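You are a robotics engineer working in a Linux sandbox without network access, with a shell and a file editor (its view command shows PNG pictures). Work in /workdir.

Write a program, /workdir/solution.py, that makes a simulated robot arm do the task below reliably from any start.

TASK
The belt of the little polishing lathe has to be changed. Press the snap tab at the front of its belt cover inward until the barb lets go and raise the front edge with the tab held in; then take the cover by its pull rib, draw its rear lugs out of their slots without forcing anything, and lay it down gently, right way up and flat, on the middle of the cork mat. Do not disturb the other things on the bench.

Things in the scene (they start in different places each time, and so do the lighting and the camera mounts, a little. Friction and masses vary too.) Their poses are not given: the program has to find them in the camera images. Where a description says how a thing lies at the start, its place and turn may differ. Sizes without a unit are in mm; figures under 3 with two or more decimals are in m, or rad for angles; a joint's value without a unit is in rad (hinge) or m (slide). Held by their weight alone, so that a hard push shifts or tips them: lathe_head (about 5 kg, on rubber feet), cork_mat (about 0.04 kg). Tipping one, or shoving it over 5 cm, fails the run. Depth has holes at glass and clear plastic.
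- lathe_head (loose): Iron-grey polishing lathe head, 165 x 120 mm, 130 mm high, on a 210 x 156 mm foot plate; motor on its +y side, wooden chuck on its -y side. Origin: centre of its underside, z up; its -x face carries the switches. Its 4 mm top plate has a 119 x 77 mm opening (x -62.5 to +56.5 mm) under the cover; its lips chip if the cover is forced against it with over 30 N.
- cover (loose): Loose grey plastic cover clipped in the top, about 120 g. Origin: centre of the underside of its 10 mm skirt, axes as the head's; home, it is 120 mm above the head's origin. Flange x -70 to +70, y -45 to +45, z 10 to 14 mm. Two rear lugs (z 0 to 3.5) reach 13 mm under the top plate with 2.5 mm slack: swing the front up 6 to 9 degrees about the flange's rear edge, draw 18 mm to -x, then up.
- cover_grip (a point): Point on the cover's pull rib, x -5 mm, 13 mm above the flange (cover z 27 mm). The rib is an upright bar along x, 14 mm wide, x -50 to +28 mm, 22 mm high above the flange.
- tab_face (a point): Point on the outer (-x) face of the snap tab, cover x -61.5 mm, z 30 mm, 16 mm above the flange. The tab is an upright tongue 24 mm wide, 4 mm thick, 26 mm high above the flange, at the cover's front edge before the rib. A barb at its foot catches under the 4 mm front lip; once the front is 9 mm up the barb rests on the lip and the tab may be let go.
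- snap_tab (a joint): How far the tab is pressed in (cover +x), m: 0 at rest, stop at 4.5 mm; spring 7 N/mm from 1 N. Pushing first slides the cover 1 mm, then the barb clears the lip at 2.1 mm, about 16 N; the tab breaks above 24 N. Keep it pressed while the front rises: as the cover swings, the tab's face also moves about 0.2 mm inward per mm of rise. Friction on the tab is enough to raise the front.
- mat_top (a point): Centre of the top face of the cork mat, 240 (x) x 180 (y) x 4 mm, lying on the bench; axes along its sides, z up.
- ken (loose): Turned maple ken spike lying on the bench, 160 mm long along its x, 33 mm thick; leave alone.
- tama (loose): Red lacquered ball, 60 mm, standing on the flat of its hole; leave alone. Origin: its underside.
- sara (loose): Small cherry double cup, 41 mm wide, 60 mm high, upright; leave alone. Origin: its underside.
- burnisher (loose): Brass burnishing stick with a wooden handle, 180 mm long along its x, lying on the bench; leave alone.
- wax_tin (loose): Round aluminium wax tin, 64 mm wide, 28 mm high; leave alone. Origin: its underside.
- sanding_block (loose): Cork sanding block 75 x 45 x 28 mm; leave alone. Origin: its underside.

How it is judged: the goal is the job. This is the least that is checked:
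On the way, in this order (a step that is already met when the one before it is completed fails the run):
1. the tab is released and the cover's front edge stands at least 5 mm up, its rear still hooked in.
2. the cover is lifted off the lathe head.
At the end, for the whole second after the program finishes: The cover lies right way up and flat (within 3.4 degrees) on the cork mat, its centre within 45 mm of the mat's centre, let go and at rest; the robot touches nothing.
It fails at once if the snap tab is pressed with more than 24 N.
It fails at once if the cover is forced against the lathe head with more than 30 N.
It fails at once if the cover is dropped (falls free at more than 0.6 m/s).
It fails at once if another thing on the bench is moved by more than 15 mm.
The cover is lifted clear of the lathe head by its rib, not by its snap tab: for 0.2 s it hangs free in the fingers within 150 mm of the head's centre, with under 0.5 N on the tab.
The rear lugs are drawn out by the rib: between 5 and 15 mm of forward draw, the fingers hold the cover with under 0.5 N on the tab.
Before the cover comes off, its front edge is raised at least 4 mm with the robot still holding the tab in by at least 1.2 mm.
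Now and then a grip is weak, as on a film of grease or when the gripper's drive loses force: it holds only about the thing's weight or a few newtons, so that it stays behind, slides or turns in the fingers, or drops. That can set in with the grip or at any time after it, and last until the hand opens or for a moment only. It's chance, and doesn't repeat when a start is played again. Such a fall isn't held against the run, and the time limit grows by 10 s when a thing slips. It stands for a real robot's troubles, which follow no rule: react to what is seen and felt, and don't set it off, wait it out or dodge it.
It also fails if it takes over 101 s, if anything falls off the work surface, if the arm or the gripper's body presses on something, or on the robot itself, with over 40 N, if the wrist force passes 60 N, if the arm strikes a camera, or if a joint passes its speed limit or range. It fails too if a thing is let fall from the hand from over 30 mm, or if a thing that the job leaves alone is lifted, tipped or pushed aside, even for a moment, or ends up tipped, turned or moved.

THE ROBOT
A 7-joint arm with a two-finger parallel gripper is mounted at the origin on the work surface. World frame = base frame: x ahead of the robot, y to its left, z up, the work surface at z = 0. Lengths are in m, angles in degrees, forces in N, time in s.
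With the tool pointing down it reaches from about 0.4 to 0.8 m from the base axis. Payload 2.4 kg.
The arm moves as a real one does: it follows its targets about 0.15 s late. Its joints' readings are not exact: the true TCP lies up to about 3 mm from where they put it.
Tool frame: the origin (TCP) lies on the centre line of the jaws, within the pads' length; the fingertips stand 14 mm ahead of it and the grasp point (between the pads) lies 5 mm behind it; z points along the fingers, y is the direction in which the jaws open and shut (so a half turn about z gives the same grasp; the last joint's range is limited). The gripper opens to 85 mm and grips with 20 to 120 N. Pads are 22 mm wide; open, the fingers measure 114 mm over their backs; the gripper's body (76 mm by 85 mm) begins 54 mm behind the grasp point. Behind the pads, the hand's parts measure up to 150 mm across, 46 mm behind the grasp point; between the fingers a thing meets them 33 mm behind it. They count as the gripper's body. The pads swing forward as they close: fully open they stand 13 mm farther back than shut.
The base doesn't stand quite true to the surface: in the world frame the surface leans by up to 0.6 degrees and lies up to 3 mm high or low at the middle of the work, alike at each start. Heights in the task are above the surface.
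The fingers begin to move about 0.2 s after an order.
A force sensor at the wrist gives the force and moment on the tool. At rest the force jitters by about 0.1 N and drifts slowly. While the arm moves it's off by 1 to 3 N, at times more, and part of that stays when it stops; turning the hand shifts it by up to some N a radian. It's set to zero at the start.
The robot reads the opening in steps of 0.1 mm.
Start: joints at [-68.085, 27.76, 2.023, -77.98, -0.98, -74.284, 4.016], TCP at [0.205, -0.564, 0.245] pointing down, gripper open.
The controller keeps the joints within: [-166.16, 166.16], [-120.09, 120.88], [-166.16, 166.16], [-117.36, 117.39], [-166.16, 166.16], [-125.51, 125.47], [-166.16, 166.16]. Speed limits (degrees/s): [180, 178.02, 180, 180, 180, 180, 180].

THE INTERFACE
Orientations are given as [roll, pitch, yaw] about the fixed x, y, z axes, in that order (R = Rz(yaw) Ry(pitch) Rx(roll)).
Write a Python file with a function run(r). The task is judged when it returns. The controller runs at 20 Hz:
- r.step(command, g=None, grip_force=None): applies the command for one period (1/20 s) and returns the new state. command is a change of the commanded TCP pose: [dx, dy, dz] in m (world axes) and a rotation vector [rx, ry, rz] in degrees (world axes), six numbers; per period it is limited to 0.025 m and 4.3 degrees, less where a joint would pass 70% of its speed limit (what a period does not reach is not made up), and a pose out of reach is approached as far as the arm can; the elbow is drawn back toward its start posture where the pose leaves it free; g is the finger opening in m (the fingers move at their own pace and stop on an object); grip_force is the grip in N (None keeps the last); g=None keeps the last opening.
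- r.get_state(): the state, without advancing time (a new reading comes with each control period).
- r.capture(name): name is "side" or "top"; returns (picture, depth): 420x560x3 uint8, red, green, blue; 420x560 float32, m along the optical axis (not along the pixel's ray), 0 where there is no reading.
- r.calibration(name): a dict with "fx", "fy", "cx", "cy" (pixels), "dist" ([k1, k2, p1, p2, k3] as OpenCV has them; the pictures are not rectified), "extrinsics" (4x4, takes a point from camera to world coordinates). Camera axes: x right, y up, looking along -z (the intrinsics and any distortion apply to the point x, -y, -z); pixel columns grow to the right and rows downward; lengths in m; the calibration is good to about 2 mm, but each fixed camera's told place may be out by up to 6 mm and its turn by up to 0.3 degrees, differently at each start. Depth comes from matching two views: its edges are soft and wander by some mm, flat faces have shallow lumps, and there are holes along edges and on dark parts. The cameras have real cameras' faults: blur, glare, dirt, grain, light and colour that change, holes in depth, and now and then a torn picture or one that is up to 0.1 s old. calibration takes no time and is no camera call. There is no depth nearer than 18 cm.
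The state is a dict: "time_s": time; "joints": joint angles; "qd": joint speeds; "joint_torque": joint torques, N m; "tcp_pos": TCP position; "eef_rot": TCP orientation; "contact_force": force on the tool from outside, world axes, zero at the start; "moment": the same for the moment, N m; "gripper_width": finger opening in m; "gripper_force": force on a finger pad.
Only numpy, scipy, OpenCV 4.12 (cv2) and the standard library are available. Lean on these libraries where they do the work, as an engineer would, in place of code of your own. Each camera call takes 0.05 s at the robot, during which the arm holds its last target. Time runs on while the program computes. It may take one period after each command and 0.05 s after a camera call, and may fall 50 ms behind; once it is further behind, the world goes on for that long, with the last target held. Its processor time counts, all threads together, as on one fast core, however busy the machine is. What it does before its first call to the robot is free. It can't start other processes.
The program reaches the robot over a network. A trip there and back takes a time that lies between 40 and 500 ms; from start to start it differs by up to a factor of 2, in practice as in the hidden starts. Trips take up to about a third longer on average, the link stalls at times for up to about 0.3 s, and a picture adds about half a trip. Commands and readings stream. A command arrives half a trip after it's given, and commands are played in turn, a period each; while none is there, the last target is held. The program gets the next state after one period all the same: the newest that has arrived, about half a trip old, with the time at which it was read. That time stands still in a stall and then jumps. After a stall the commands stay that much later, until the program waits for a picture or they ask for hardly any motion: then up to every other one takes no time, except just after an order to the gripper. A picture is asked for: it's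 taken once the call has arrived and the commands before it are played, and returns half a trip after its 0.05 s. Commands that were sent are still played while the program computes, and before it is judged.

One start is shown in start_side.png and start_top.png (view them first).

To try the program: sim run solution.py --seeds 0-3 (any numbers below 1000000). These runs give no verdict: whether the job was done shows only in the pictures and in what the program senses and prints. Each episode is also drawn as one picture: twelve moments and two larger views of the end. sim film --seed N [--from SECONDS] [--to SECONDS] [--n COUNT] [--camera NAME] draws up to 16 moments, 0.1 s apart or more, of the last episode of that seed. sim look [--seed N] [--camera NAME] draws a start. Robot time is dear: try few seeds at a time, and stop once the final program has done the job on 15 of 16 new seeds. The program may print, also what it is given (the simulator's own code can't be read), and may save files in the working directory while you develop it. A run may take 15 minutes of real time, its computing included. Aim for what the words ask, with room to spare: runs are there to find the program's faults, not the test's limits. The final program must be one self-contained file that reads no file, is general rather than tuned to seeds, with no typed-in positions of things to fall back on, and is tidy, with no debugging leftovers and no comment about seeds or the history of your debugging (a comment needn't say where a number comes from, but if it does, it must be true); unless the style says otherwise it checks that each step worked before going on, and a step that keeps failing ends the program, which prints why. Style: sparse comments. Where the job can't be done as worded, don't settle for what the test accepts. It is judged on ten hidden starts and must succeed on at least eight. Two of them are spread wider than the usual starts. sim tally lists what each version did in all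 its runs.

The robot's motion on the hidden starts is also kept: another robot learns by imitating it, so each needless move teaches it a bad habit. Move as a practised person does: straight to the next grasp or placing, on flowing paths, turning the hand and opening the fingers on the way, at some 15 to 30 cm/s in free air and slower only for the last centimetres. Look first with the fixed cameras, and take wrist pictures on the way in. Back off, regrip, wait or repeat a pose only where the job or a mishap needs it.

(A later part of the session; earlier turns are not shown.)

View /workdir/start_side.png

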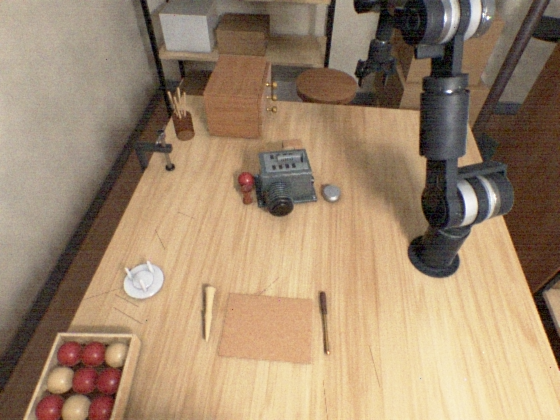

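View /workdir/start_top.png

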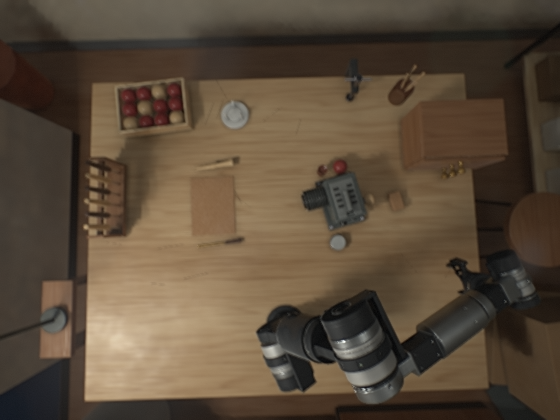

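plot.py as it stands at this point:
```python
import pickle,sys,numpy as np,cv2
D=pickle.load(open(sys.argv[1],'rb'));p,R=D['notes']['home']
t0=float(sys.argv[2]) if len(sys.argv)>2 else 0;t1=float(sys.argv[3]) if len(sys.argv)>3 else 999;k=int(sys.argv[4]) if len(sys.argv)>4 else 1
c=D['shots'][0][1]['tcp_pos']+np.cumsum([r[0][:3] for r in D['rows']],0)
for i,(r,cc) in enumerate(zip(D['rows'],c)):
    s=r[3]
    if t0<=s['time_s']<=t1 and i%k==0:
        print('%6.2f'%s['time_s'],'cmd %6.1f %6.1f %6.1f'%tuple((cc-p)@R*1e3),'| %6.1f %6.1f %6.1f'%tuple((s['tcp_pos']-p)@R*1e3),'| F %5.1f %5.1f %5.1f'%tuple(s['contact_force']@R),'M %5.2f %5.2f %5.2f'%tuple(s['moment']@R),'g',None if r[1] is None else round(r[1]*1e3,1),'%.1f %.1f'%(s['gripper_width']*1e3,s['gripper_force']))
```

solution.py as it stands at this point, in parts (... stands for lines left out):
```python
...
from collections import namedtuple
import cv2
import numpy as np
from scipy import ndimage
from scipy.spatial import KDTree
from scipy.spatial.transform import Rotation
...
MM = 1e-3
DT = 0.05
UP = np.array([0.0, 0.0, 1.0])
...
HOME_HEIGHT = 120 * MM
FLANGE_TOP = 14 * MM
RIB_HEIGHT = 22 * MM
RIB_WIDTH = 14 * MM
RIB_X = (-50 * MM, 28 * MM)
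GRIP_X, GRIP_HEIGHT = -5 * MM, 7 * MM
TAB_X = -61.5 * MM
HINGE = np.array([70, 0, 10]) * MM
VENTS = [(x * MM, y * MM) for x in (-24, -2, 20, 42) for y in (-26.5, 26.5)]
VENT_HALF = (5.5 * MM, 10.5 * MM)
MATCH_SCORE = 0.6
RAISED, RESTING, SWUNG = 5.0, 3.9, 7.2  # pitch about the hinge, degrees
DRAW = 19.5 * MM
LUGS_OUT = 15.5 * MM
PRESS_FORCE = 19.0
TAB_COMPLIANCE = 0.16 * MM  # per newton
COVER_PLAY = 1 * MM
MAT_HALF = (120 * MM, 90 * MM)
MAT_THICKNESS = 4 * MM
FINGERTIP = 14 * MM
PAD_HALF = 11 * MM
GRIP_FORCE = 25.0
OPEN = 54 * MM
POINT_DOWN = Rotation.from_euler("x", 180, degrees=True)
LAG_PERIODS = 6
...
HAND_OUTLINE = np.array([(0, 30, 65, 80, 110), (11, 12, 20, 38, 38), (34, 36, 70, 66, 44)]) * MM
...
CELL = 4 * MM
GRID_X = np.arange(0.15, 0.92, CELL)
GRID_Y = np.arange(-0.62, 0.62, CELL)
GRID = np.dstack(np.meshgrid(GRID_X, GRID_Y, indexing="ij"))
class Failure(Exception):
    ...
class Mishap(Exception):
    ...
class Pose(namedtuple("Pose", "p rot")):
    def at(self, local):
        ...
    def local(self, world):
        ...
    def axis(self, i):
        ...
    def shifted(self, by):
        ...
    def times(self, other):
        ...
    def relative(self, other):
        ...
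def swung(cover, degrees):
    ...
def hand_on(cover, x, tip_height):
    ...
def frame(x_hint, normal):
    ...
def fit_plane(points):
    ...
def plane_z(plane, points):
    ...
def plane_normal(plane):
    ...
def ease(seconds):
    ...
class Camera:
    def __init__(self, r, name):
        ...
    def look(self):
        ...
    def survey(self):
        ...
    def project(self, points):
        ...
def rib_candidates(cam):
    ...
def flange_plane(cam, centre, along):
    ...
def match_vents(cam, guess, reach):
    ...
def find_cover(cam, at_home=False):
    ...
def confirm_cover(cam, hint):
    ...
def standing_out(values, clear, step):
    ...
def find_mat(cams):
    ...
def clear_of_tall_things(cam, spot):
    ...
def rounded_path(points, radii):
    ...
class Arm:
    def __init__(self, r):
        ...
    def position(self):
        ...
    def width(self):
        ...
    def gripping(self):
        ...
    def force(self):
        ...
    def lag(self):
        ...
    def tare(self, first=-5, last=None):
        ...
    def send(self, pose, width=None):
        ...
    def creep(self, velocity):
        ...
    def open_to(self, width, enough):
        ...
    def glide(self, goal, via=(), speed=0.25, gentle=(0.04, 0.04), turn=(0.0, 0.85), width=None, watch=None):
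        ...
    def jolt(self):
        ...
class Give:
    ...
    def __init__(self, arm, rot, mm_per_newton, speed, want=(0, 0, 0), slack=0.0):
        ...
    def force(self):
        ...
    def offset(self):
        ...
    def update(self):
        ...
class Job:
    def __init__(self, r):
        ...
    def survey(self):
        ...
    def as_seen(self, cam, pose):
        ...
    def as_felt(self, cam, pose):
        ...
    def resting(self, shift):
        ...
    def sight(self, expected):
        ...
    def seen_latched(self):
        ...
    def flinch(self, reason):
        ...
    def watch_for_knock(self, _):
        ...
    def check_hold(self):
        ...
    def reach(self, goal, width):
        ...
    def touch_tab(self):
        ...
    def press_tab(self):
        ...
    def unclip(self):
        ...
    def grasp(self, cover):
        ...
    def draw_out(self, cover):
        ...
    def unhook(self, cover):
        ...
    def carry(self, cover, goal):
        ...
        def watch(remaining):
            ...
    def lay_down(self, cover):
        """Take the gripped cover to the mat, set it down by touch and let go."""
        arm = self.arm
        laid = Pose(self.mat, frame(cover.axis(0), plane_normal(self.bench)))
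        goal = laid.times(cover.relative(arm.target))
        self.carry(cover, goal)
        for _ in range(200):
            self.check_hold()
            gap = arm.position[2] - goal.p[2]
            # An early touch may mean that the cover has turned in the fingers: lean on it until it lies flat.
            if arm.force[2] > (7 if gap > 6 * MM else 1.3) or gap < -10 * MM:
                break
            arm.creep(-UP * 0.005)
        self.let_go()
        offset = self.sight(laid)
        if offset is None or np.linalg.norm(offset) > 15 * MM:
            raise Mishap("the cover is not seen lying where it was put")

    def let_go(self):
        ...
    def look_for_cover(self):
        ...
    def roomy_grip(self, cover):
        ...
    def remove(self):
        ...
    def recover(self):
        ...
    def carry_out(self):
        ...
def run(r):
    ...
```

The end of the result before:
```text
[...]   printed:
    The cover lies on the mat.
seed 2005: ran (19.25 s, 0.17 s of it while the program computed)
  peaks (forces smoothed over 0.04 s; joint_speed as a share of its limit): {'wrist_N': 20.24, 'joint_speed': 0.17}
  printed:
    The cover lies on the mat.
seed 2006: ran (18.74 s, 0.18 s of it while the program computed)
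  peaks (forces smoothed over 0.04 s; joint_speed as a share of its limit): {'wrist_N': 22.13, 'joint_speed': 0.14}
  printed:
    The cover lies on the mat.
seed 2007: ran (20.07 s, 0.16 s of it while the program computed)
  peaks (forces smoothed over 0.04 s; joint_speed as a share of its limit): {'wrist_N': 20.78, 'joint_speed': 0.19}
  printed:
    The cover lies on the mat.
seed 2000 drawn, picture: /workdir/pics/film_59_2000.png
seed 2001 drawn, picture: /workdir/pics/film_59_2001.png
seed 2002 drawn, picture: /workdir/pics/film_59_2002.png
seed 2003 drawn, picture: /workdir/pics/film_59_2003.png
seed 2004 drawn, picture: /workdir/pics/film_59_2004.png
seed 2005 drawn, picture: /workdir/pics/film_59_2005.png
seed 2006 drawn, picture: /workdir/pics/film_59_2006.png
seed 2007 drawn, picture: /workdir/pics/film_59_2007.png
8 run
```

```bash
cd /workdir; cat > dev.sh <<'E'
cat solution_dbg.py p_log.py > dev.py; sim run dev.py --seeds $1
E
sh dev.sh 2000 > o1 & sh dev.sh 2006 > o2; wait; cat o1 o2; for f in $(grep -ho 'logs/.*pkl' o1 o2); do echo $f; python plot.py $f 0 30 1 | awk -F'F' '{split($2,a," "); if (sqrt(a[1]^2+a[2]^2+a[3]^2)>12) print}' | awk 'NR<26 || NR%3==0' | cut -c1-95; done
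```

```text
seed 2000: ran (20.22 s, 0.19 s of it while the program computed)
  peaks (forces smoothed over 0.04 s; joint_speed as a share of its limit): {'wrist_N': 22.27, 'joint_speed': 0.19}
  printed:
    DBG find top [0.0, 0.28, 0.95]
    DBG find side [0.0, 0.36, 0.92]
    DBG mat (1.0271276235580444, array([ 0.542, -0.1  ]))
    DBG face 0.2 [-16.9   0.2   5.2] 6.275
    DBG pressed [-17.8   0.2   4.8] [0.7 0.  0.1] 6.575
    DBG raised [-19.3  -2.    4.8] 7.675
    DBG rise 5.3
    DBG grasp [0. 0. 0.] 10.7417
    DBG sight 12.5 0.88 [0.6 0.9 0. ]
    DBG touch 0.8 [-0.1  0.6  2. ] 17.3083
    DBG sight 18.5 0.87 [1.  1.2 0. ]
    The cover lies on the mat.
    logs/16_382559.pkl
seed 2000 drawn, picture: /workdir/pics/film_60_2000.png
1 run
seed 2006: ran (19.31 s, 0.21 s of it while the program computed)
  peaks (forces smoothed over 0.04 s; joint_speed as a share of its limit): {'wrist_N': 20.29, 'joint_speed': 0.14}
  printed:
    DBG find top [0.0, 0.41, 0.92]
    DBG find side [0.0, 0.43, 0.94]
    DBG mat (2.2452101707458496, array([0.582, 0.26 ]))
    DBG face -3.3 [-16.6   1.9   3.6] 5.2
    DBG pressed [-17.6   2.    3.7] [ 0.9  0.  -0.1] 5.55
    DBG raised [-19.8   1.7   4.2] 6.65
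    DBG rise 4.8
    DBG grasp [0. 0. 0.] 9.7333
    DBG sight 11.5 0.88 [1.3 0.8 0. ]
    DBG touch 1.9 [0.3 0.2 4.4] 16.6667
    DBG sight 17.7 0.84 [3.2 0.2 0. ]
    The cover lies on the mat.
    logs/15_400940.pkl
seed 2006 drawn, picture: /workdir/pics/film_61_2006.png
1 run
logs/16_382559.pkl
  5.97 cmd  -63.6   -0.0   40.9 |  -70.7   -0.4   39.8 | F  -9.6   0.1   7.8 M  0.03  1.85 -0.0
  6.03 cmd  -63.6   -0.0   40.9 |  -70.4   -0.4   39.9 | F -11.1  -0.1   7.3 M  0.04  2.18 -0.0
  6.08 cmd  -63.6   -0.0   40.9 |  -70.1   -0.4   40.0 | F -12.6   0.3   6.2 M  0.04  2.43 -0.0
  6.12 cmd  -63.6   -0.0   40.9 |  -69.8   -0.4   40.2 | F -14.1   0.4   5.3 M  0.05  2.69 -0.0
  6.17 cmd  -63.6   -0.0   40.9 |  -69.6   -0.4   40.2 | F -15.2   0.3   4.9 M  0.06  2.92 -0.0
  6.22 cmd  -63.6   -0.0   40.9 |  -69.4   -0.4   40.3 | F -15.8   0.2   5.2 M  0.05  3.03 -0.0
  6.28 cmd  -63.6   -0.0   40.9 |  -69.4   -0.4   40.3 | F -16.2   0.3   5.2 M  0.06  3.12 -0.0
  6.33 cmd  -63.3   -0.0   40.9 |  -69.4   -0.4   40.3 | F -16.3   0.2   5.0 M  0.06  3.13 -0.0
  6.38 cmd  -63.1   -0.0   41.0 |  -69.4   -0.4   40.3 | F -16.2   0.2   4.8 M  0.06  3.12 -0.0
  6.42 cmd  -63.0   -0.0   41.0 |  -69.4   -0.4   40.3 | F -16.2   0.2   4.8 M  0.04  3.11 -0.0
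  6.47 cmd  -62.9   -0.0   41.0 |  -69.4   -0.4   40.3 | F -16.3   0.2   4.7 M  0.05  3.13 -0.0
  6.53 cmd  -62.9   -0.0   41.0 |  -69.3   -0.4   40.3 | F -16.8   0.2   4.9 M  0.05  3.17 -0.0
  6.58 cmd  -62.9   -0.0   41.0 |  -69.3   -0.4   40.3 | F -17.1   0.3   4.8 M  0.05  3.23 -0.0
  6.62 cmd  -62.8   -0.0   41.0 |  -69.2   -0.4   40.3 | F -17.3   0.1   5.2 M  0.03  3.28 -0.0
  6.67 cmd  -62.7   -0.0   41.3 |  -69.2   -0.4   40.3 | F -17.4   0.2   5.3 M  0.06  3.33 -0.0
  6.72 cmd  -62.6   -0.0   41.7 |  -69.2   -0.4   40.3 | F -17.6   0.1   5.3 M  0.05  3.35 -0.0
  6.78 cmd  -62.4   -0.0   42.2 |  -69.2   -0.4   40.3 | F -17.5   0.1   5.2 M  0.03  3.35 -0.0
  6.83 cmd  -62.2   -0.0   42.8 |  -69.2   -0.4   40.4 | F -17.3   0.2   4.7 M  0.05  3.30 -0.0
  6.88 cmd  -62.0   -0.0   43.5 |  -69.2   -0.4   40.5 | F -17.3   0.3   3.6 M  0.06  3.26 -0.0
  6.92 cmd  -61.8   -0.0   44.2 |  -69.1   -0.4   40.6 | F -17.1   0.3   3.2 M  0.06  3.26 -0.0
  6.97 cmd  -61.5   -0.0   45.0 |  -69.1   -0.4   41.0 | F -17.0   0.1   3.0 M  0.05  3.24 -0.0
  7.02 cmd  -61.2   -0.0   45.9 |  -69.0   -0.4   41.4 | F -17.1  -0.0   3.0 M  0.05  3.25 -0.0
  7.08 cmd  -60.9   -0.0   46.7 |  -68.8   -0.4   42.0 | F -16.8  -0.1   3.2 M  0.04  3.27 -0.0
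  7.12 cmd  -60.6   -0.0   47.6 |  -68.6   -0.3   42.7 | F -16.7  -0.0   3.0 M -0.06  3.23 -0.0
  7.17 cmd  -60.2   -0.0   48.4 |  -68.5   -0.2   43.5 | F -16.7  -1.2   3.2 M -0.21  3.21 -0.0
  7.28 cmd  -59.6   -0.0   50.0 |  -68.0   -0.0   45.2 | F -16.7  -1.7   3.5 M -0.29  3.22 -0.0
  7.42 cmd  -58.9   -0.0   51.7 |  -67.2    0.1   47.7 | F -17.5  -1.9   4.1 M -0.31  3.30 -0.0
  7.58 cmd  -58.7   -0.0   52.4 |  -66.4    0.1   50.0 | F -18.2  -1.8   4.4 M -0.32  3.42 -0.0
  7.72 cmd  -59.7   -0.0   52.3 |  -65.8    0.1   51.4 | F -18.7  -1.5   4.6 M -0.26  3.51 -0.0
  7.88 cmd  -62.6   -0.0   51.8 |  -65.7   -0.2   51.8 | F -19.0   0.0   4.7 M -0.01  3.56 -0.0
  8.03 cmd  -67.1   -0.0   51.1 |  -66.2   -0.1   51.8 | F -16.0  -0.7   4.1 M -0.09  3.00 -0.0
 17.51 cmd   11.4 -296.5  -83.3 |   11.6 -296.8  -80.3 | F  -2.0   1.4  12.2 M  0.33  0.62 -0.0
 17.65 cmd   11.4 -296.5  -83.3 |   11.6 -296.8  -80.3 | F  -3.8   2.1  18.4 M  0.50  0.92 -0.0
logs/15_400940.pkl
  4.90 cmd  -67.1   -0.0   40.9 |  -74.2   -0.5   39.9 | F -11.8   1.2   6.2 M  0.32  1.92  0.0
  4.95 cmd  -67.1   -0.0   40.9 |  -74.0   -0.5   40.0 | F -12.9   1.5   6.1 M  0.33  2.16  0.0
  5.00 cmd  -67.1   -0.0   40.9 |  -73.7   -0.6   40.1 | F -14.3   1.5   5.2 M  0.35  2.38  0.0
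  5.05 cmd  -67.1   -0.0   40.9 |  -73.5   -0.6   40.2 | F -15.5   1.6   4.2 M  0.34  2.60  0.0
  5.10 cmd  -67.1   -0.0   40.9 |  -73.2   -0.6   40.3 | F -16.6   1.6   3.5 M  0.36  2.83  0.0
  5.15 cmd  -67.1   -0.0   40.9 |  -73.1   -0.6   40.3 | F -17.3   1.6   3.7 M  0.38  2.97  0.0
  5.20 cmd  -67.1   -0.0   40.9 |  -73.0   -0.6   40.3 | F -17.6   1.8   3.8 M  0.41  3.03  0.0
  5.25 cmd  -66.8   -0.0   40.9 |  -73.0   -0.6   40.3 | F -17.7   1.8   3.8 M  0.41  3.05  0.0
  5.30 cmd  -66.6   -0.0   40.9 |  -73.0   -0.6   40.4 | F -17.8   1.8   3.7 M  0.41  3.05  0.0
  5.35 cmd  -66.4   -0.0   40.9 |  -73.0   -0.6   40.4 | F -17.7   1.9   3.6 M  0.41  3.03  0.0
  5.40 cmd  -66.3   -0.0   40.9 |  -73.0   -0.6   40.4 | F -17.8   1.8   3.4 M  0.40  3.06  0.0
  5.45 cmd  -66.3   -0.0   40.9 |  -72.9   -0.6   40.4 | F -18.0   1.8   3.5 M  0.39  3.10  0.0
  5.50 cmd  -66.3   -0.0   40.9 |  -72.9   -0.6   40.4 | F -18.4   1.9   3.6 M  0.41  3.15  0.0
  5.55 cmd  -66.2   -0.0   40.8 |  -72.8   -0.6   40.4 | F -18.7   1.7   4.0 M  0.43  3.24  0.0
  5.60 cmd  -66.1   -0.0   40.9 |  -72.8   -0.7   40.4 | F -19.0   2.0   4.4 M  0.44  3.27  0.0
  5.65 cmd  -66.0   -0.0   41.2 |  -72.7   -0.7   40.4 | F -19.3   2.1   4.5 M  0.46  3.31  0.0
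  5.70 cmd  -65.9   -0.0   41.6 |  -72.7   -0.7   40.4 | F -19.3   2.0   4.6 M  0.45  3.34  0.0
  5.75 cmd  -65.8   -0.0   42.1 |  -72.7   -0.7   40.4 | F -19.4   2.0   4.6 M  0.46  3.37  0.0
  5.80 cmd  -65.6   -0.0   42.7 |  -72.7   -0.7   40.4 | F -19.4   2.0   4.2 M  0.46  3.35  0.0
  5.85 cmd  -65.4   -0.0   43.3 |  -72.7   -0.7   40.5 | F -19.3   1.9   3.5 M  0.42  3.33  0.0
  5.90 cmd  -65.2   -0.0   44.1 |  -72.7   -0.7   40.6 | F -19.2   2.0   3.4 M  0.42  3.30  0.0
  5.95 cmd  -64.9   -0.0   44.9 |  -72.6   -0.7   40.9 | F -19.1   2.1   3.2 M  0.40  3.30  0.0
  6.00 cmd  -64.6   -0.0   45.8 |  -72.5   -0.7   41.4 | F -19.2   1.8   3.5 M  0.38  3.31  0.0
  6.05 cmd  -64.3   -0.0   46.6 |  -72.3   -0.6   41.9 | F -19.5   1.3   3.2 M  0.28  3.32  0.0
  6.10 cmd  -64.1   -0.0   47.5 |  -72.1   -0.6   42.6 | F -19.5   1.2   3.3 M  0.22  3.36  0.0
  6.20 cmd  -63.6   -0.0   49.1 |  -71.7   -0.6   44.1 | F -19.8   1.1   3.5 M  0.25  3.38  0.0
  6.35 cmd  -62.9   -0.0   51.1 |  -70.9   -0.7   46.7 | F -19.6   1.1   3.6 M  0.24  3.47  0.0
  6.50 cmd  -62.6   -0.0   52.2 |  -70.1   -0.7   49.2 | F -20.4   1.5   3.9 M  0.23  3.52  0.0
  6.65 cmd  -62.8   -0.0   52.3 |  -69.5   -0.8   51.1 | F -20.6   1.3   4.4 M  0.25  3.56  0.0
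  6.80 cmd  -65.6   -0.0   51.9 |  -69.2   -0.8   51.9 | F -20.6   1.5   4.5 M  0.30  3.55  0.0
  6.95 cmd  -69.3   -0.0   51.3 |  -69.5   -1.0   52.1 | F -18.4   2.3   4.3 M  0.43  3.20  0.0
  7.10 cmd  -74.9   -0.0   50.4 |  -70.6   -0.9   51.4 | F -13.6   1.6   3.4 M  0.31  2.31 -0.0
 16.97 cmd -114.2  479.6  -81.5 | -114.2  479.1  -79.1 | F  -3.1  -0.6  11.8 M -0.06  0.53 -0.0
```

```bash
cd /workdir; python plot.py logs/16_* 16.5 17.9 1 | cut -c1-120; python - <<'E'
for fn in ('solution.py','solution_dbg.py'):
    s=open(fn).read()
    a='''            arm.creep(-UP * 0.005)
'''
    assert a in s
    s=s.replace(a,'''            arm.creep(-UP * 0.004)
        # The target has run on past the touch; take that back so as not to press on the mat.
        arm.send(arm.target.shifted(UP * np.clip(arm.position[2] - arm.target.p[2], 0, 3 * MM)), 40 * MM)
''')
    s=s.replace("(7 if gap > 6 * MM else 1.3)","(7 if gap > 6 * MM else 1.0)")
    open(fn,'w').write(s)
E
sh dev.sh 2000 > o1 & sh dev.sh 2006 > o2; wait; grep -h -e peaks -e touch -e cover o1 o2; for f in $(grep -ho 'logs/.*pkl' o1 o2); do echo $f; python plot.py $f 16.3 18.2 2 | cut -c1-120; done
```

```text
 16.51 cmd   11.4 -296.4  -79.4 |   11.6 -296.7  -75.0 | F   0.7   0.2  -1.0 M -0.00 -0.02 -0.03 g None 13.3 26.6
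 16.56 cmd   11.4 -296.4  -79.6 |   11.6 -296.7  -75.6 | F   0.8   0.0  -1.0 M  0.01  0.00 -0.02 g None 13.3 26.6
 16.60 cmd   11.4 -296.4  -79.8 |   11.5 -296.7  -76.1 | F   0.9  -0.3  -1.0 M -0.02 -0.03 -0.01 g None 13.3 26.6
 16.66 cmd   11.4 -296.4  -80.1 |   11.5 -296.8  -76.8 | F   0.7  -0.5  -1.1 M -0.01 -0.00 -0.00 g None 13.3 26.6
 16.71 cmd   11.4 -296.4  -80.3 |   11.5 -296.8  -77.3 | F   0.9  -0.4  -1.0 M -0.03 -0.00  0.00 g None 13.3 26.6
 16.76 cmd   11.4 -296.4  -80.6 |   11.4 -296.8  -77.7 | F   0.9  -0.4  -0.9 M -0.01  0.01 -0.01 g None 13.3 26.6
 16.81 cmd   11.4 -296.4  -80.8 |   11.4 -296.8  -77.9 | F   0.9  -0.3  -0.9 M -0.02 -0.03 -0.01 g None 13.3 26.6
 16.86 cmd   11.4 -296.4  -81.1 |   11.5 -296.8  -78.2 | F   0.9  -0.4  -0.9 M -0.03  0.01 -0.01 g None 13.3 26.6
 16.90 cmd   11.4 -296.4  -81.3 |   11.5 -296.8  -78.4 | F   0.9  -0.3  -1.0 M -0.01  0.00 -0.00 g None 13.3 26.6
 16.95 cmd   11.4 -296.4  -81.6 |   11.5 -296.8  -78.6 | F   0.8  -0.3  -1.0 M -0.02 -0.02 -0.00 g None 13.3 26.6
 17.01 cmd   11.4 -296.4  -81.8 |   11.5 -296.8  -78.9 | F   0.8  -0.2  -1.2 M -0.01 -0.01 -0.02 g None 13.3 26.6
 17.06 cmd   11.4 -296.4  -82.1 |   11.5 -296.8  -79.1 | F   0.9  -0.3  -0.9 M -0.01 -0.01 -0.01 g None 13.3 26.6
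 17.11 cmd   11.4 -296.4  -82.3 |   11.5 -296.8  -79.3 | F   0.8  -0.2  -0.9 M -0.01 -0.01 -0.01 g None 13.3 26.6
 17.16 cmd   11.4 -296.4  -82.6 |   11.5 -296.8  -79.6 | F   0.8  -0.1  -0.8 M -0.00 -0.00  0.00 g None 13.3 26.6
 17.21 cmd   11.4 -296.5  -82.8 |   11.5 -296.8  -79.9 | F   0.7  -0.4  -0.9 M -0.00 -0.02  0.00 g None 13.3 26.6
 17.26 cmd   11.4 -296.5  -83.1 |   11.5 -296.8  -80.1 | F   1.0  -0.0   0.4 M  0.04  0.03  0.00 g None 13.3 26.7
 17.31 cmd   11.4 -296.5  -83.3 |   11.6 -296.8  -80.2 | F   0.7   0.0   1.6 M  0.06  0.10 -0.03 g None 13.3 26.9
 17.36 cmd   11.4 -296.5  -83.3 |   11.6 -296.8  -80.3 | F  -0.5   0.6   5.9 M  0.16  0.35 -0.01 g 40.0 13.3 27.4
 17.41 cmd   11.4 -296.5  -83.3 |   11.6 -296.8  -80.3 | F  -0.8   0.8   7.9 M  0.23  0.41 -0.00 g 40.0 13.3 27.7
 17.46 cmd   11.4 -296.5  -83.3 |   11.6 -296.8  -80.3 | F  -1.5   1.1  10.1 M  0.28  0.51  0.01 g 40.0 13.3 27.9
 17.51 cmd   11.4 -296.5  -83.3 |   11.6 -296.8  -80.3 | F  -2.0   1.4  12.2 M  0.33  0.62 -0.01 g 40.0 13.3 28.2
 17.56 cmd   11.4 -296.5  -83.3 |   11.6 -296.8  -80.3 | F  -2.6   1.6  14.3 M  0.37  0.70  0.01 g 40.0 13.3 28.5
 17.60 cmd   11.4 -296.5  -83.3 |   11.6 -296.8  -80.3 | F  -3.4   1.9  16.4 M  0.44  0.86 -0.04 g 40.0 13.3 28.7
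 17.65 cmd   11.4 -296.5  -83.3 |   11.6 -296.8  -80.3 | F  -3.8   2.1  18.4 M  0.50  0.92 -0.00 g 40.0 13.3 29.0
 17.71 cmd   11.4 -296.5  -83.3 |   11.6 -296.8  -80.3 | F  -4.3   2.5  20.5 M  0.53  1.06 -0.01 g 40.0 13.3 29.3
 17.75 cmd   11.4 -296.5  -83.3 |   11.6 -296.8  -80.4 | F  -4.8   2.7  21.9 M  0.59  1.14 -0.00 g 40.0 13.3 29.4
 17.81 cmd   11.4 -296.5  -83.3 |   12.1 -296.9  -80.9 | F   0.6  -0.2  -0.1 M -0.02 -0.01 -0.02 g 40.0 18.1 0.0
 17.86 cmd   11.4 -296.5  -83.3 |   12.0 -296.9  -81.7 | F   0.6   0.2   0.0 M -0.01  0.01  0.01 g 40.0 25.3 0.0
  peaks (forces smoothed over 0.04 s; joint_speed as a share of its limit): {'wrist_N': 20.44, 'joint_speed': 0.19}
    DBG touch 0.9 [ 0.  -0.2  2.2] 21.8167
    The cover lies on the mat.
  peaks (forces smoothed over 0.04 s; joint_speed as a share of its limit): {'wrist_N': 20.29, 'joint_speed': 0.14}
    DBG touch 1.8 [-0.   0.2  5. ] 18.8
    The cover lies on the mat.
logs/18_382559.pkl
 16.31 cmd   -8.5   -0.0   44.2 |   -0.9   -0.5   45.0 | F   0.7  -0.5  -0.7 M  0.00 -0.17 -0.00 g None 13.3 26.7
 16.41 cmd  -11.3   -0.0   44.2 |   -1.2   -0.5   45.0 | F   0.9  -0.2  -0.4 M -0.02 -0.17 -0.01 g None 13.3 26.7
 16.51 cmd  -14.0   -0.0   44.2 |   -3.2   -0.9   44.9 | F   0.9   0.1   0.3 M -0.00 -0.26 -0.00 g None 13.3 26.7
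 16.60 cmd  -16.6   -0.0   44.2 |   -5.4   -0.6   45.0 | F   1.2  -0.4   0.2 M -0.04 -0.23  0.00 g None 13.3 26.8
 16.71 cmd  -18.8   -0.0   44.2 |   -8.5   -0.3   45.0 | F   1.1  -1.2  -0.0 M -0.16 -0.25 -0.03 g None 13.3 26.7
 16.81 cmd  -20.5   -0.1   44.2 |  -11.3   -0.3   45.1 | F   1.0  -0.9  -0.3 M -0.09 -0.20 -0.01 g None 13.3 26.7
 16.90 cmd  -21.4   -0.1   44.2 |  -13.9   -0.3   45.1 | F   1.0  -0.7  -0.7 M -0.11 -0.19 -0.02 g None 13.3 26.7
 17.38 cmd  -21.5   -0.0   45.2 |  -21.3   -0.3   45.2 | F   0.7  -0.4  -0.9 M -0.06 -0.14 -0.01 g None 13.3 26.6
 17.48 cmd  -21.5   -0.0   47.2 |  -21.4   -0.3   45.1 | F   0.7  -0.3  -0.9 M -0.03 -0.17 -0.00 g None 13.3 26.6
 17.57 cmd  -21.5    0.0   49.4 |  -21.4   -0.3   45.4 | F   0.6  -0.5  -1.4 M -0.04 -0.12  0.01 g None 13.3 26.6
 17.68 cmd  -21.5    0.0   53.1 |  -22.1   -0.6   46.4 | F   0.7  -0.4  -1.2 M -0.02 -0.11 -0.01 g None 13.3 26.6
 17.77 cmd  -21.5    0.1   59.1 |  -22.2   -0.6   48.6 | F   0.9   0.1  -1.1 M -0.02 -0.12 -0.03 g None 13.3 26.6
 17.88 cmd  -21.5    0.1   68.9 |  -21.8   -0.5   52.1 | F   0.6  -0.1  -1.3 M -0.00 -0.11 -0.02 g None 13.3 26.6
 17.98 cmd  -21.3   -1.6   83.7 |  -21.8   -0.4   57.2 | F   0.6   0.1  -1.4 M -0.00 -0.10 -0.00 g None 13.3 26.6
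 18.07 cmd  -20.7   -8.8   94.1 |  -21.8   -0.4   65.4 | F   1.2  -0.1  -2.3 M  0.00 -0.12 -0.00 g None 13.3 26.6
 18.18 cmd  -19.5  -22.4   99.1 |  -21.7   -0.7   77.8 | F   0.2  -0.3  -1.6 M  0.01 -0.11 -0.01 g None 13.3 26.6
logs/17_400940.pkl
 16.35 cmd -104.1  428.4   89.0 |  -94.6  368.3   98.5 | F  -0.7   0.9  -0.9 M -0.02  0.01  0.01 g None 13.3 26.4
 16.45 cmd -107.3  445.5   80.0 |  -99.3  392.3   97.9 | F  -0.8   0.5  -0.8 M  0.01 -0.01  0.00 g None 13.3 26.5
 16.55 cmd -109.8  459.1   67.8 | -103.2  414.7   94.8 | F  -1.1   0.4  -1.3 M  0.00 -0.02 -0.00 g None 13.3 26.5
 16.65 cmd -111.8  469.5   51.7 | -106.8  434.1   88.1 | F  -0.8   0.8  -1.3 M  0.02  0.02  0.01 g None 13.3 26.5
 16.75 cmd -113.1  476.2   33.1 | -109.3  450.0   77.8 | F  -0.8   0.2  -1.2 M  0.01  0.03  0.00 g None 13.3 26.5
 16.85 cmd -113.9  479.7   10.4 | -110.1  463.2   64.4 | F  -1.1   0.3  -0.9 M  0.02 -0.00 -0.00 g None 13.3 26.5
 16.95 cmd -114.0  480.1  -14.3 | -112.2  473.0   46.7 | F  -0.7   0.6  -1.3 M  0.04  0.01  0.00 g None 13.3 26.5
 17.05 cmd -114.1  479.9  -34.5 | -113.5  478.8   26.2 | F  -1.0   0.3  -1.5 M  0.02  0.01  0.00 g None 13.3 26.5
 17.15 cmd -114.1  479.8  -48.4 | -114.0  481.1    3.1 | F  -1.3   0.9  -1.6 M  0.01  0.01  0.01 g None 13.3 26.5
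 17.25 cmd -114.1  479.8  -57.8 | -114.7  481.2  -19.7 | F  -0.8  -0.1  -1.7 M -0.01 -0.00  0.01 g None 13.3 26.5
 17.35 cmd -114.2  479.7  -64.0 | -115.1  480.8  -37.9 | F  -0.4   0.0  -1.6 M -0.02  0.02  0.02 g None 13.3 26.5
 17.45 cmd -114.2  479.7  -68.3 | -114.8  480.4  -50.3 | F  -1.2  -0.3  -1.7 M -0.02  0.01  0.00 g None 13.3 26.5
 17.55 cmd -114.2  479.7  -71.1 | -114.2  479.9  -58.3 | F  -0.8  -0.4  -1.2 M -0.01  0.00  0.00 g None 13.3 26.5
 17.65 cmd -114.2  479.6  -73.0 | -113.8  479.5  -63.7 | F  -0.9  -0.1  -1.5 M -0.00  0.01  0.01 g None 13.3 26.5
 17.75 cmd -114.2  479.6  -74.3 | -113.6  479.3  -67.5 | F  -1.1  -0.2  -1.4 M -0.01  0.00  0.01 g None 13.3 26.5
 17.85 cmd -114.2  479.6  -75.5 | -113.8  479.3  -70.1 | F  -1.1  -0.4  -1.4 M -0.00  0.01  0.01 g None 13.3 26.5
 17.95 cmd -114.2  479.6  -76.7 | -113.8  479.3  -72.0 | F  -0.9  -0.4  -1.3 M -0.01  0.01  0.01 g None 13.3 26.5
 18.05 cmd -114.2  479.6  -77.9 | -113.9  479.3  -73.4 | F  -1.0  -0.1  -1.3 M -0.00  0.00 -0.01 g None 13.3 26.5
 18.15 cmd -114.2  479.6  -78.7 | -113.9  479.3  -74.7 | F  -0.7  -0.1  -1.3 M -0.01  0.00  0.01 g None 13.3 26.5
```

```bash
cd /workdir; cat o1 o2 | grep ' s:'; python plot.py logs/18_* 21.6 22.4 1 | cut -c1-120; python plot.py logs/17_* 18.5 19.4 1 | cut -c1-120
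```

```text
    11.1 s: the grip gave way, gripping again
    13.2 s: the grip gave way, gripping again
    10.0 s: the grip gave way, gripping again
 21.62 cmd    3.5 -296.6  -81.5 |    3.6 -297.0  -79.5 | F   0.7  -0.5  -1.1 M -0.02 -0.02 -0.02 g None 13.3 26.6
 21.68 cmd    3.5 -296.6  -81.7 |    3.6 -297.0  -79.7 | F   0.8  -0.5  -1.0 M -0.00 -0.01 -0.01 g None 13.3 26.6
 21.73 cmd    3.5 -296.6  -81.9 |    3.6 -297.0  -79.9 | F   0.7  -0.3  -1.0 M -0.01 -0.00 -0.02 g None 13.3 26.6
 21.77 cmd    3.5 -296.6  -82.1 |    3.6 -297.0  -80.1 | F   0.9  -0.2   0.2 M  0.01  0.03 -0.00 g None 13.3 26.8
 21.82 cmd    3.5 -296.6  -80.1 |    3.7 -297.0  -80.2 | F   0.8  -0.2   1.1 M  0.04  0.08 -0.02 g 40.0 13.3 26.9
 21.88 cmd    3.5 -296.6  -80.1 |    3.7 -297.0  -80.3 | F   0.4   0.1   4.0 M  0.13  0.21 -0.01 g 40.0 13.3 27.2
 21.92 cmd    3.5 -296.6  -80.1 |    3.7 -297.0  -80.3 | F  -0.2   0.4   5.8 M  0.17  0.28  0.01 g 40.0 13.3 27.5
 21.98 cmd    3.5 -296.6  -80.1 |    3.7 -297.0  -80.3 | F  -1.0   0.8   7.9 M  0.25  0.45 -0.00 g 40.0 13.3 27.7
 22.02 cmd    3.5 -296.6  -80.1 |    3.7 -297.0  -80.3 | F  -0.8   0.7   7.0 M  0.24  0.40 -0.00 g 40.0 13.3 27.6
 22.07 cmd    3.5 -296.6  -80.1 |    3.7 -297.0  -80.3 | F  -0.4   0.2   3.4 M  0.15  0.33 -0.02 g 40.0 13.3 27.2
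 22.12 cmd    3.5 -296.6  -80.1 |    3.7 -297.0  -80.3 | F   0.4  -0.3   0.1 M -0.01  0.01 -0.01 g 40.0 18.1 0.0
 22.18 cmd    3.5 -296.6  -80.1 |    3.6 -297.0  -80.4 | F   0.9  -0.1  -0.2 M  0.01 -0.00 -0.00 g 40.0 25.3 0.0
 22.23 cmd    3.5 -296.6  -77.7 |    3.6 -297.0  -80.3 | F   0.9  -0.1   0.0 M  0.00 -0.02 -0.02 g None 32.9 0.0
 22.27 cmd    3.5 -296.6  -75.3 |    3.5 -297.0  -80.2 | F   0.8  -0.1   0.0 M -0.01 -0.01  0.01 g None 39.4 0.0
 22.32 cmd    3.5 -296.6  -72.2 |    3.5 -297.0  -80.0 | F   1.0  -0.0   0.0 M  0.01 -0.02 -0.01 g None 40.0 0.0
 22.38 cmd    3.5 -296.6  -68.4 |    3.4 -297.0  -79.5 | F   1.1   0.1  -0.3 M -0.01 -0.01  0.01 g None 40.0 0.0
 18.50 cmd -114.2  479.6  -80.1 | -114.2  479.2  -78.1 | F  -0.9  -0.2  -1.1 M -0.01 -0.03 -0.01 g None 13.3 26.5
 18.55 cmd -114.2  479.6  -80.3 | -114.3  479.1  -78.4 | F  -0.8   0.0  -1.3 M -0.01 -0.01 -0.00 g None 13.3 26.5
 18.60 cmd -114.2  479.6  -80.5 | -114.3  479.1  -78.6 | F  -0.8   0.1  -1.3 M -0.01  0.01 -0.00 g None 13.3 26.5
 18.65 cmd -114.2  479.6  -80.7 | -114.4  479.1  -78.8 | F  -0.8  -0.0  -1.0 M -0.02  0.01 -0.00 g None 13.3 26.5
 18.70 cmd -114.2  479.6  -80.9 | -114.4  479.0  -79.1 | F  -0.6   0.1  -0.3 M -0.01 -0.01 -0.00 g None 13.3 26.6
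 18.75 cmd -114.2  479.6  -81.1 | -114.4  479.0  -79.2 | F  -0.9   0.3   3.0 M  0.02  0.07  0.00 g None 13.3 27.0
 18.80 cmd -114.2  479.6  -79.2 | -114.4  479.0  -79.2 | F  -0.9   0.3   4.4 M  0.04  0.08 -0.00 g 40.0 13.3 27.1
 18.85 cmd -114.2  479.6  -79.2 | -114.4  479.0  -79.2 | F  -1.5   0.1   5.4 M -0.01  0.19 -0.00 g 40.0 13.3 27.3
 18.90 cmd -114.2  479.6  -79.2 | -114.3  479.0  -79.2 | F  -2.8  -0.4   7.9 M -0.09  0.44  0.01 g 40.0 13.3 27.6
 18.95 cmd -114.2  479.6  -79.2 | -114.3  479.1  -79.2 | F  -3.1  -0.6   6.9 M -0.17  0.50 -0.00 g 40.0 13.3 27.6
 19.00 cmd -114.2  479.6  -79.2 | -114.3  479.0  -79.2 | F  -2.0  -0.7   4.1 M -0.11  0.33 -0.02 g 40.0 13.3 27.1
 19.05 cmd -114.2  479.6  -79.2 | -114.4  479.0  -79.1 | F  -1.3  -0.4   1.5 M -0.10  0.19 -0.00 g 40.0 13.3 26.8
 19.10 cmd -114.2  479.6  -79.2 | -114.3  479.1  -79.1 | F  -0.7  -0.0  -0.2 M -0.01  0.02  0.01 g 40.0 15.7 0.0
 19.15 cmd -114.2  479.6  -79.2 | -114.2  479.2  -79.0 | F  -0.8   0.1  -0.1 M  0.01 -0.02 -0.00 g 40.0 22.8 0.0
 19.20 cmd -114.2  479.6  -76.8 | -114.2  479.2  -78.8 | F  -1.0   0.0   0.0 M -0.02 -0.01 -0.01 g None 30.3 0.0
 19.25 cmd -114.2  479.6  -74.3 | -114.2  479.2  -78.6 | F  -1.1  -0.0   0.1 M  0.01 -0.02  0.00 g None 37.7 0.0
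 19.30 cmd -114.2  479.6  -71.3 | -114.1  479.2  -78.5 | F  -0.8  -0.0  -0.0 M -0.00  0.01 -0.01 g None 40.0 0.0
 19.35 cmd -114.2  479.6  -67.4 | -114.1  479.2  -78.4 | F  -0.8   0.2   0.0 M -0.00 -0.01  0.01 g None 40.0 0.0
 19.40 cmd -114.2  479.6  -62.5 | -114.4  479.0  -78.2 | F  -1.1   0.1  -0.4 M  0.02 -0.01 -0.00 g None 40.0 0.0
```

```bash
cd /workdir; sim run solution.py --seeds 3000-3015 | tee final.txt | grep -v -e drawn -e printed: ; python - <<'E'
import re,cv2,numpy as np
fs=re.findall(r'picture: (\S+)',open('/workdir/final.txt').read())
ims=[cv2.imread(f)[675:,600:][60:420,60:480] for f in fs]
cv2.imwrite('/workdir/a.png',np.vstack([np.hstack(ims[i:i+4]) for i in range(0,16,4)]))
E
```

View /workdir/a.png

```text
seed 3000: ran (20.82 s, 0.18 s of it while the program computed)
  peaks (forces smoothed over 0.04 s; joint_speed as a share of its limit): {'wrist_N': 20.19, 'joint_speed': 0.2}
    The cover lies on the mat.
seed 3001: ran (20.88 s, 0.18 s of it while the program computed)
  peaks (forces smoothed over 0.04 s; joint_speed as a share of its limit): {'wrist_N': 20.25, 'joint_speed': 0.31}
    The cover lies on the mat.
seed 3002: ran (21.54 s, 0.17 s of it while the program computed)
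  peaks (forces smoothed over 0.04 s; joint_speed as a share of its limit): {'wrist_N': 20.12, 'joint_speed': 0.28}
    The cover lies on the mat.
seed 3003: ran (19.24 s, 0.18 s of it while the program computed)
  peaks (forces smoothed over 0.04 s; joint_speed as a share of its limit): {'wrist_N': 20.07, 'joint_speed': 0.15}
    The cover lies on the mat.
seed 3004: ran (19.96 s, 0.2 s of it while the program computed)
  peaks (forces smoothed over 0.04 s; joint_speed as a share of its limit): {'wrist_N': 20.48, 'joint_speed': 0.15}
    The cover lies on the mat.
seed 3005: ran (20.86 s, 0.16 s of it while the program computed)
  peaks (forces smoothed over 0.04 s; joint_speed as a share of its limit): {'wrist_N': 20.15, 'joint_speed': 0.18}
    The cover lies on the mat.
seed 3006: ran (20.52 s, 0.19 s of it while the program computed)
  peaks (forces smoothed over 0.04 s; joint_speed as a share of its limit): {'wrist_N': 20.41, 'joint_speed': 0.18}
    The cover lies on the mat.
seed 3007: ran (20.31 s, 0.17 s of it while the program computed)
  peaks (forces smoothed over 0.04 s; joint_speed as a share of its limit): {'wrist_N': 20.5, 'joint_speed': 0.18}
    The cover lies on the mat.
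seed 3008: ran (19.65 s, 0.19 s of it while the program computed)
  peaks (forces smoothed over 0.04 s; joint_speed as a share of its limit): {'wrist_N': 19.74, 'joint_speed': 0.18}
    The cover lies on the mat.
seed 3009: ran (20.16 s, 0.18 s of it while the program computed)
  peaks (forces smoothed over 0.04 s; joint_speed as a share of its limit): {'wrist_N': 19.92, 'joint_speed': 0.17}
    The cover lies on the mat.
seed 3010: ran (20.79 s, 0.16 s of it while the program computed)
  peaks (forces smoothed over 0.04 s; joint_speed as a share of its limit): {'wrist_N': 20.34, 'joint_speed': 0.2}
    The cover lies on the mat.
seed 3011: ran (20.15 s, 0.17 s of it while the program computed)
  peaks (forces smoothed over 0.04 s; joint_speed as a share of its limit): {'wrist_N': 20.08, 'joint_speed': 0.16}
    The cover lies on the mat.
seed 3012: ran (20.92 s, 0.17 s of it while the program computed)
  peaks (forces smoothed over 0.04 s; joint_speed as a share of its limit): {'wrist_N': 20.3, 'joint_speed': 0.21}
    The cover lies on the mat.
seed 3013: ran (20.48 s, 0.17 s of it while the program computed)
  peaks (forces smoothed over 0.04 s; joint_speed as a share of its limit): {'wrist_N': 20.4, 'joint_speed': 0.22}
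    The cover lies on the mat.
seed 3014: ran (21.54 s, 0.17 s of it while the program computed)
  peaks (forces smoothed over 0.04 s; joint_speed as a share of its limit): {'wrist_N': 20.27, 'joint_speed': 0.16}
    The cover lies on the mat.
seed 3015: ran (20.77 s, 0.17 s of it while the program computed)
  peaks (forces smoothed over 0.04 s; joint_speed as a share of its limit): {'wrist_N': 20.11, 'joint_speed': 0.19}
    The cover lies on the mat.
16 run
```

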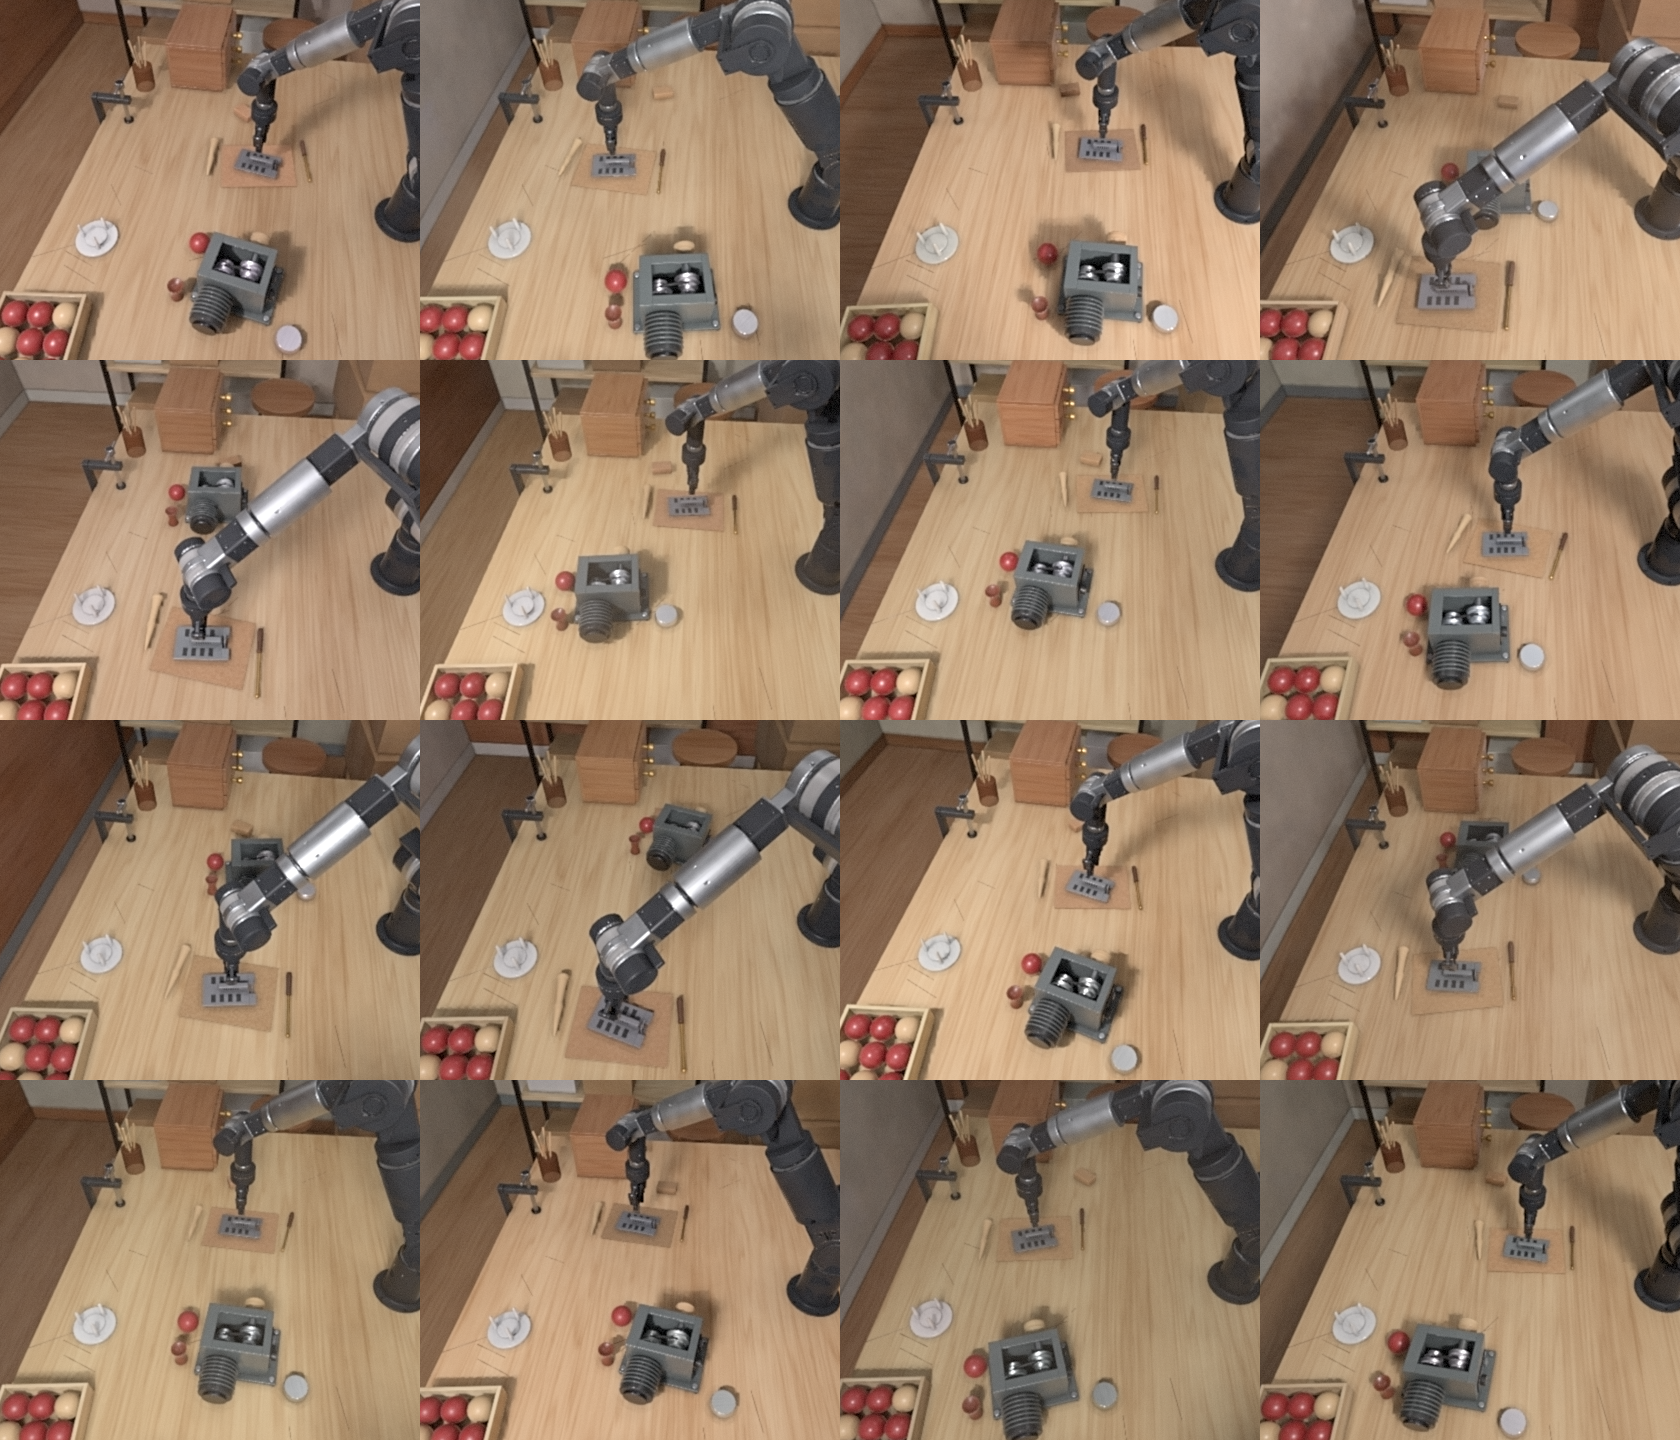

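```bash
cd /workdir; grep -c -e DBG -e NOTES -e "open(" solution.py; sim tally | tail -30; mkdir -p dev; mv cap.py dev.py dev.sh inj* p_*.py t_*.py v*.py x1.py plot.py shots.py solution_dbg.py o1 o2 final.txt a.png b.png data d2 logs dev/; rm -rf __pycache__; ls
```

```text
0
versions 1-5: 42 runs
version 6, inj_lift.py: 1 runs, on seeds 123; peak wrist force 20 N, highest fall 26 mm, largest shift of a thing to be left alone 0 mm
version 7, inj_draw.py: 1 runs, on seeds 116; peak wrist force 20 N, highest fall 0 mm, largest shift of a thing to be left alone 0 mm
version 8, inj_carry.py: 1 runs, on seeds 111; peak wrist force 20 N, highest fall 137 mm, largest shift of a thing to be left alone 0 mm
version 9, inj_latch.py: 1 runs, on seeds 113; peak wrist force 14 N, highest fall 0 mm, largest shift of a thing to be left alone 0 mm
version 10, inj_descent.py: 1 runs, on seeds 127; peak wrist force 43 N, highest fall 26 mm, largest shift of a thing to be left alone 0 mm
version 11, inj_edge.py: 1 runs, on seeds 109; peak wrist force 30 N, highest fall 140 mm, largest shift of a thing to be left alone 0 mm
version 12, inj_descent.py: 1 runs, on seeds 127; peak wrist force 35 N, highest fall 24 mm, largest shift of a thing to be left alone 0 mm
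version 13, inj_edge.py: 2 runs, on seeds 102,109; peak wrist force 20 N, highest fall 140 mm, largest shift of a thing to be left alone 0 mm
version 14, solution.py: 8 runs, on seeds 2000-2007; peak wrist force 24 N, highest fall 0 mm, largest shift of a thing to be left alone 0 mm
version 15, dev.py: 2 runs, on seeds 2000,2006; peak wrist force 22 N, highest fall 0 mm, largest shift of a thing to be left alone 0 mm
version 16, dev.py: 2 runs, on seeds 2000,2006; peak wrist force 20 N, highest fall 0 mm, largest shift of a thing to be left alone 0 mm
version 17, solution.py as it stands: 16 runs, on seeds 3000-3015; peak wrist force 20 N, highest fall 0 mm, largest shift of a thing to be left alone 0 mm
dev
pics
solution.py
start_side.png
start_top.png
```

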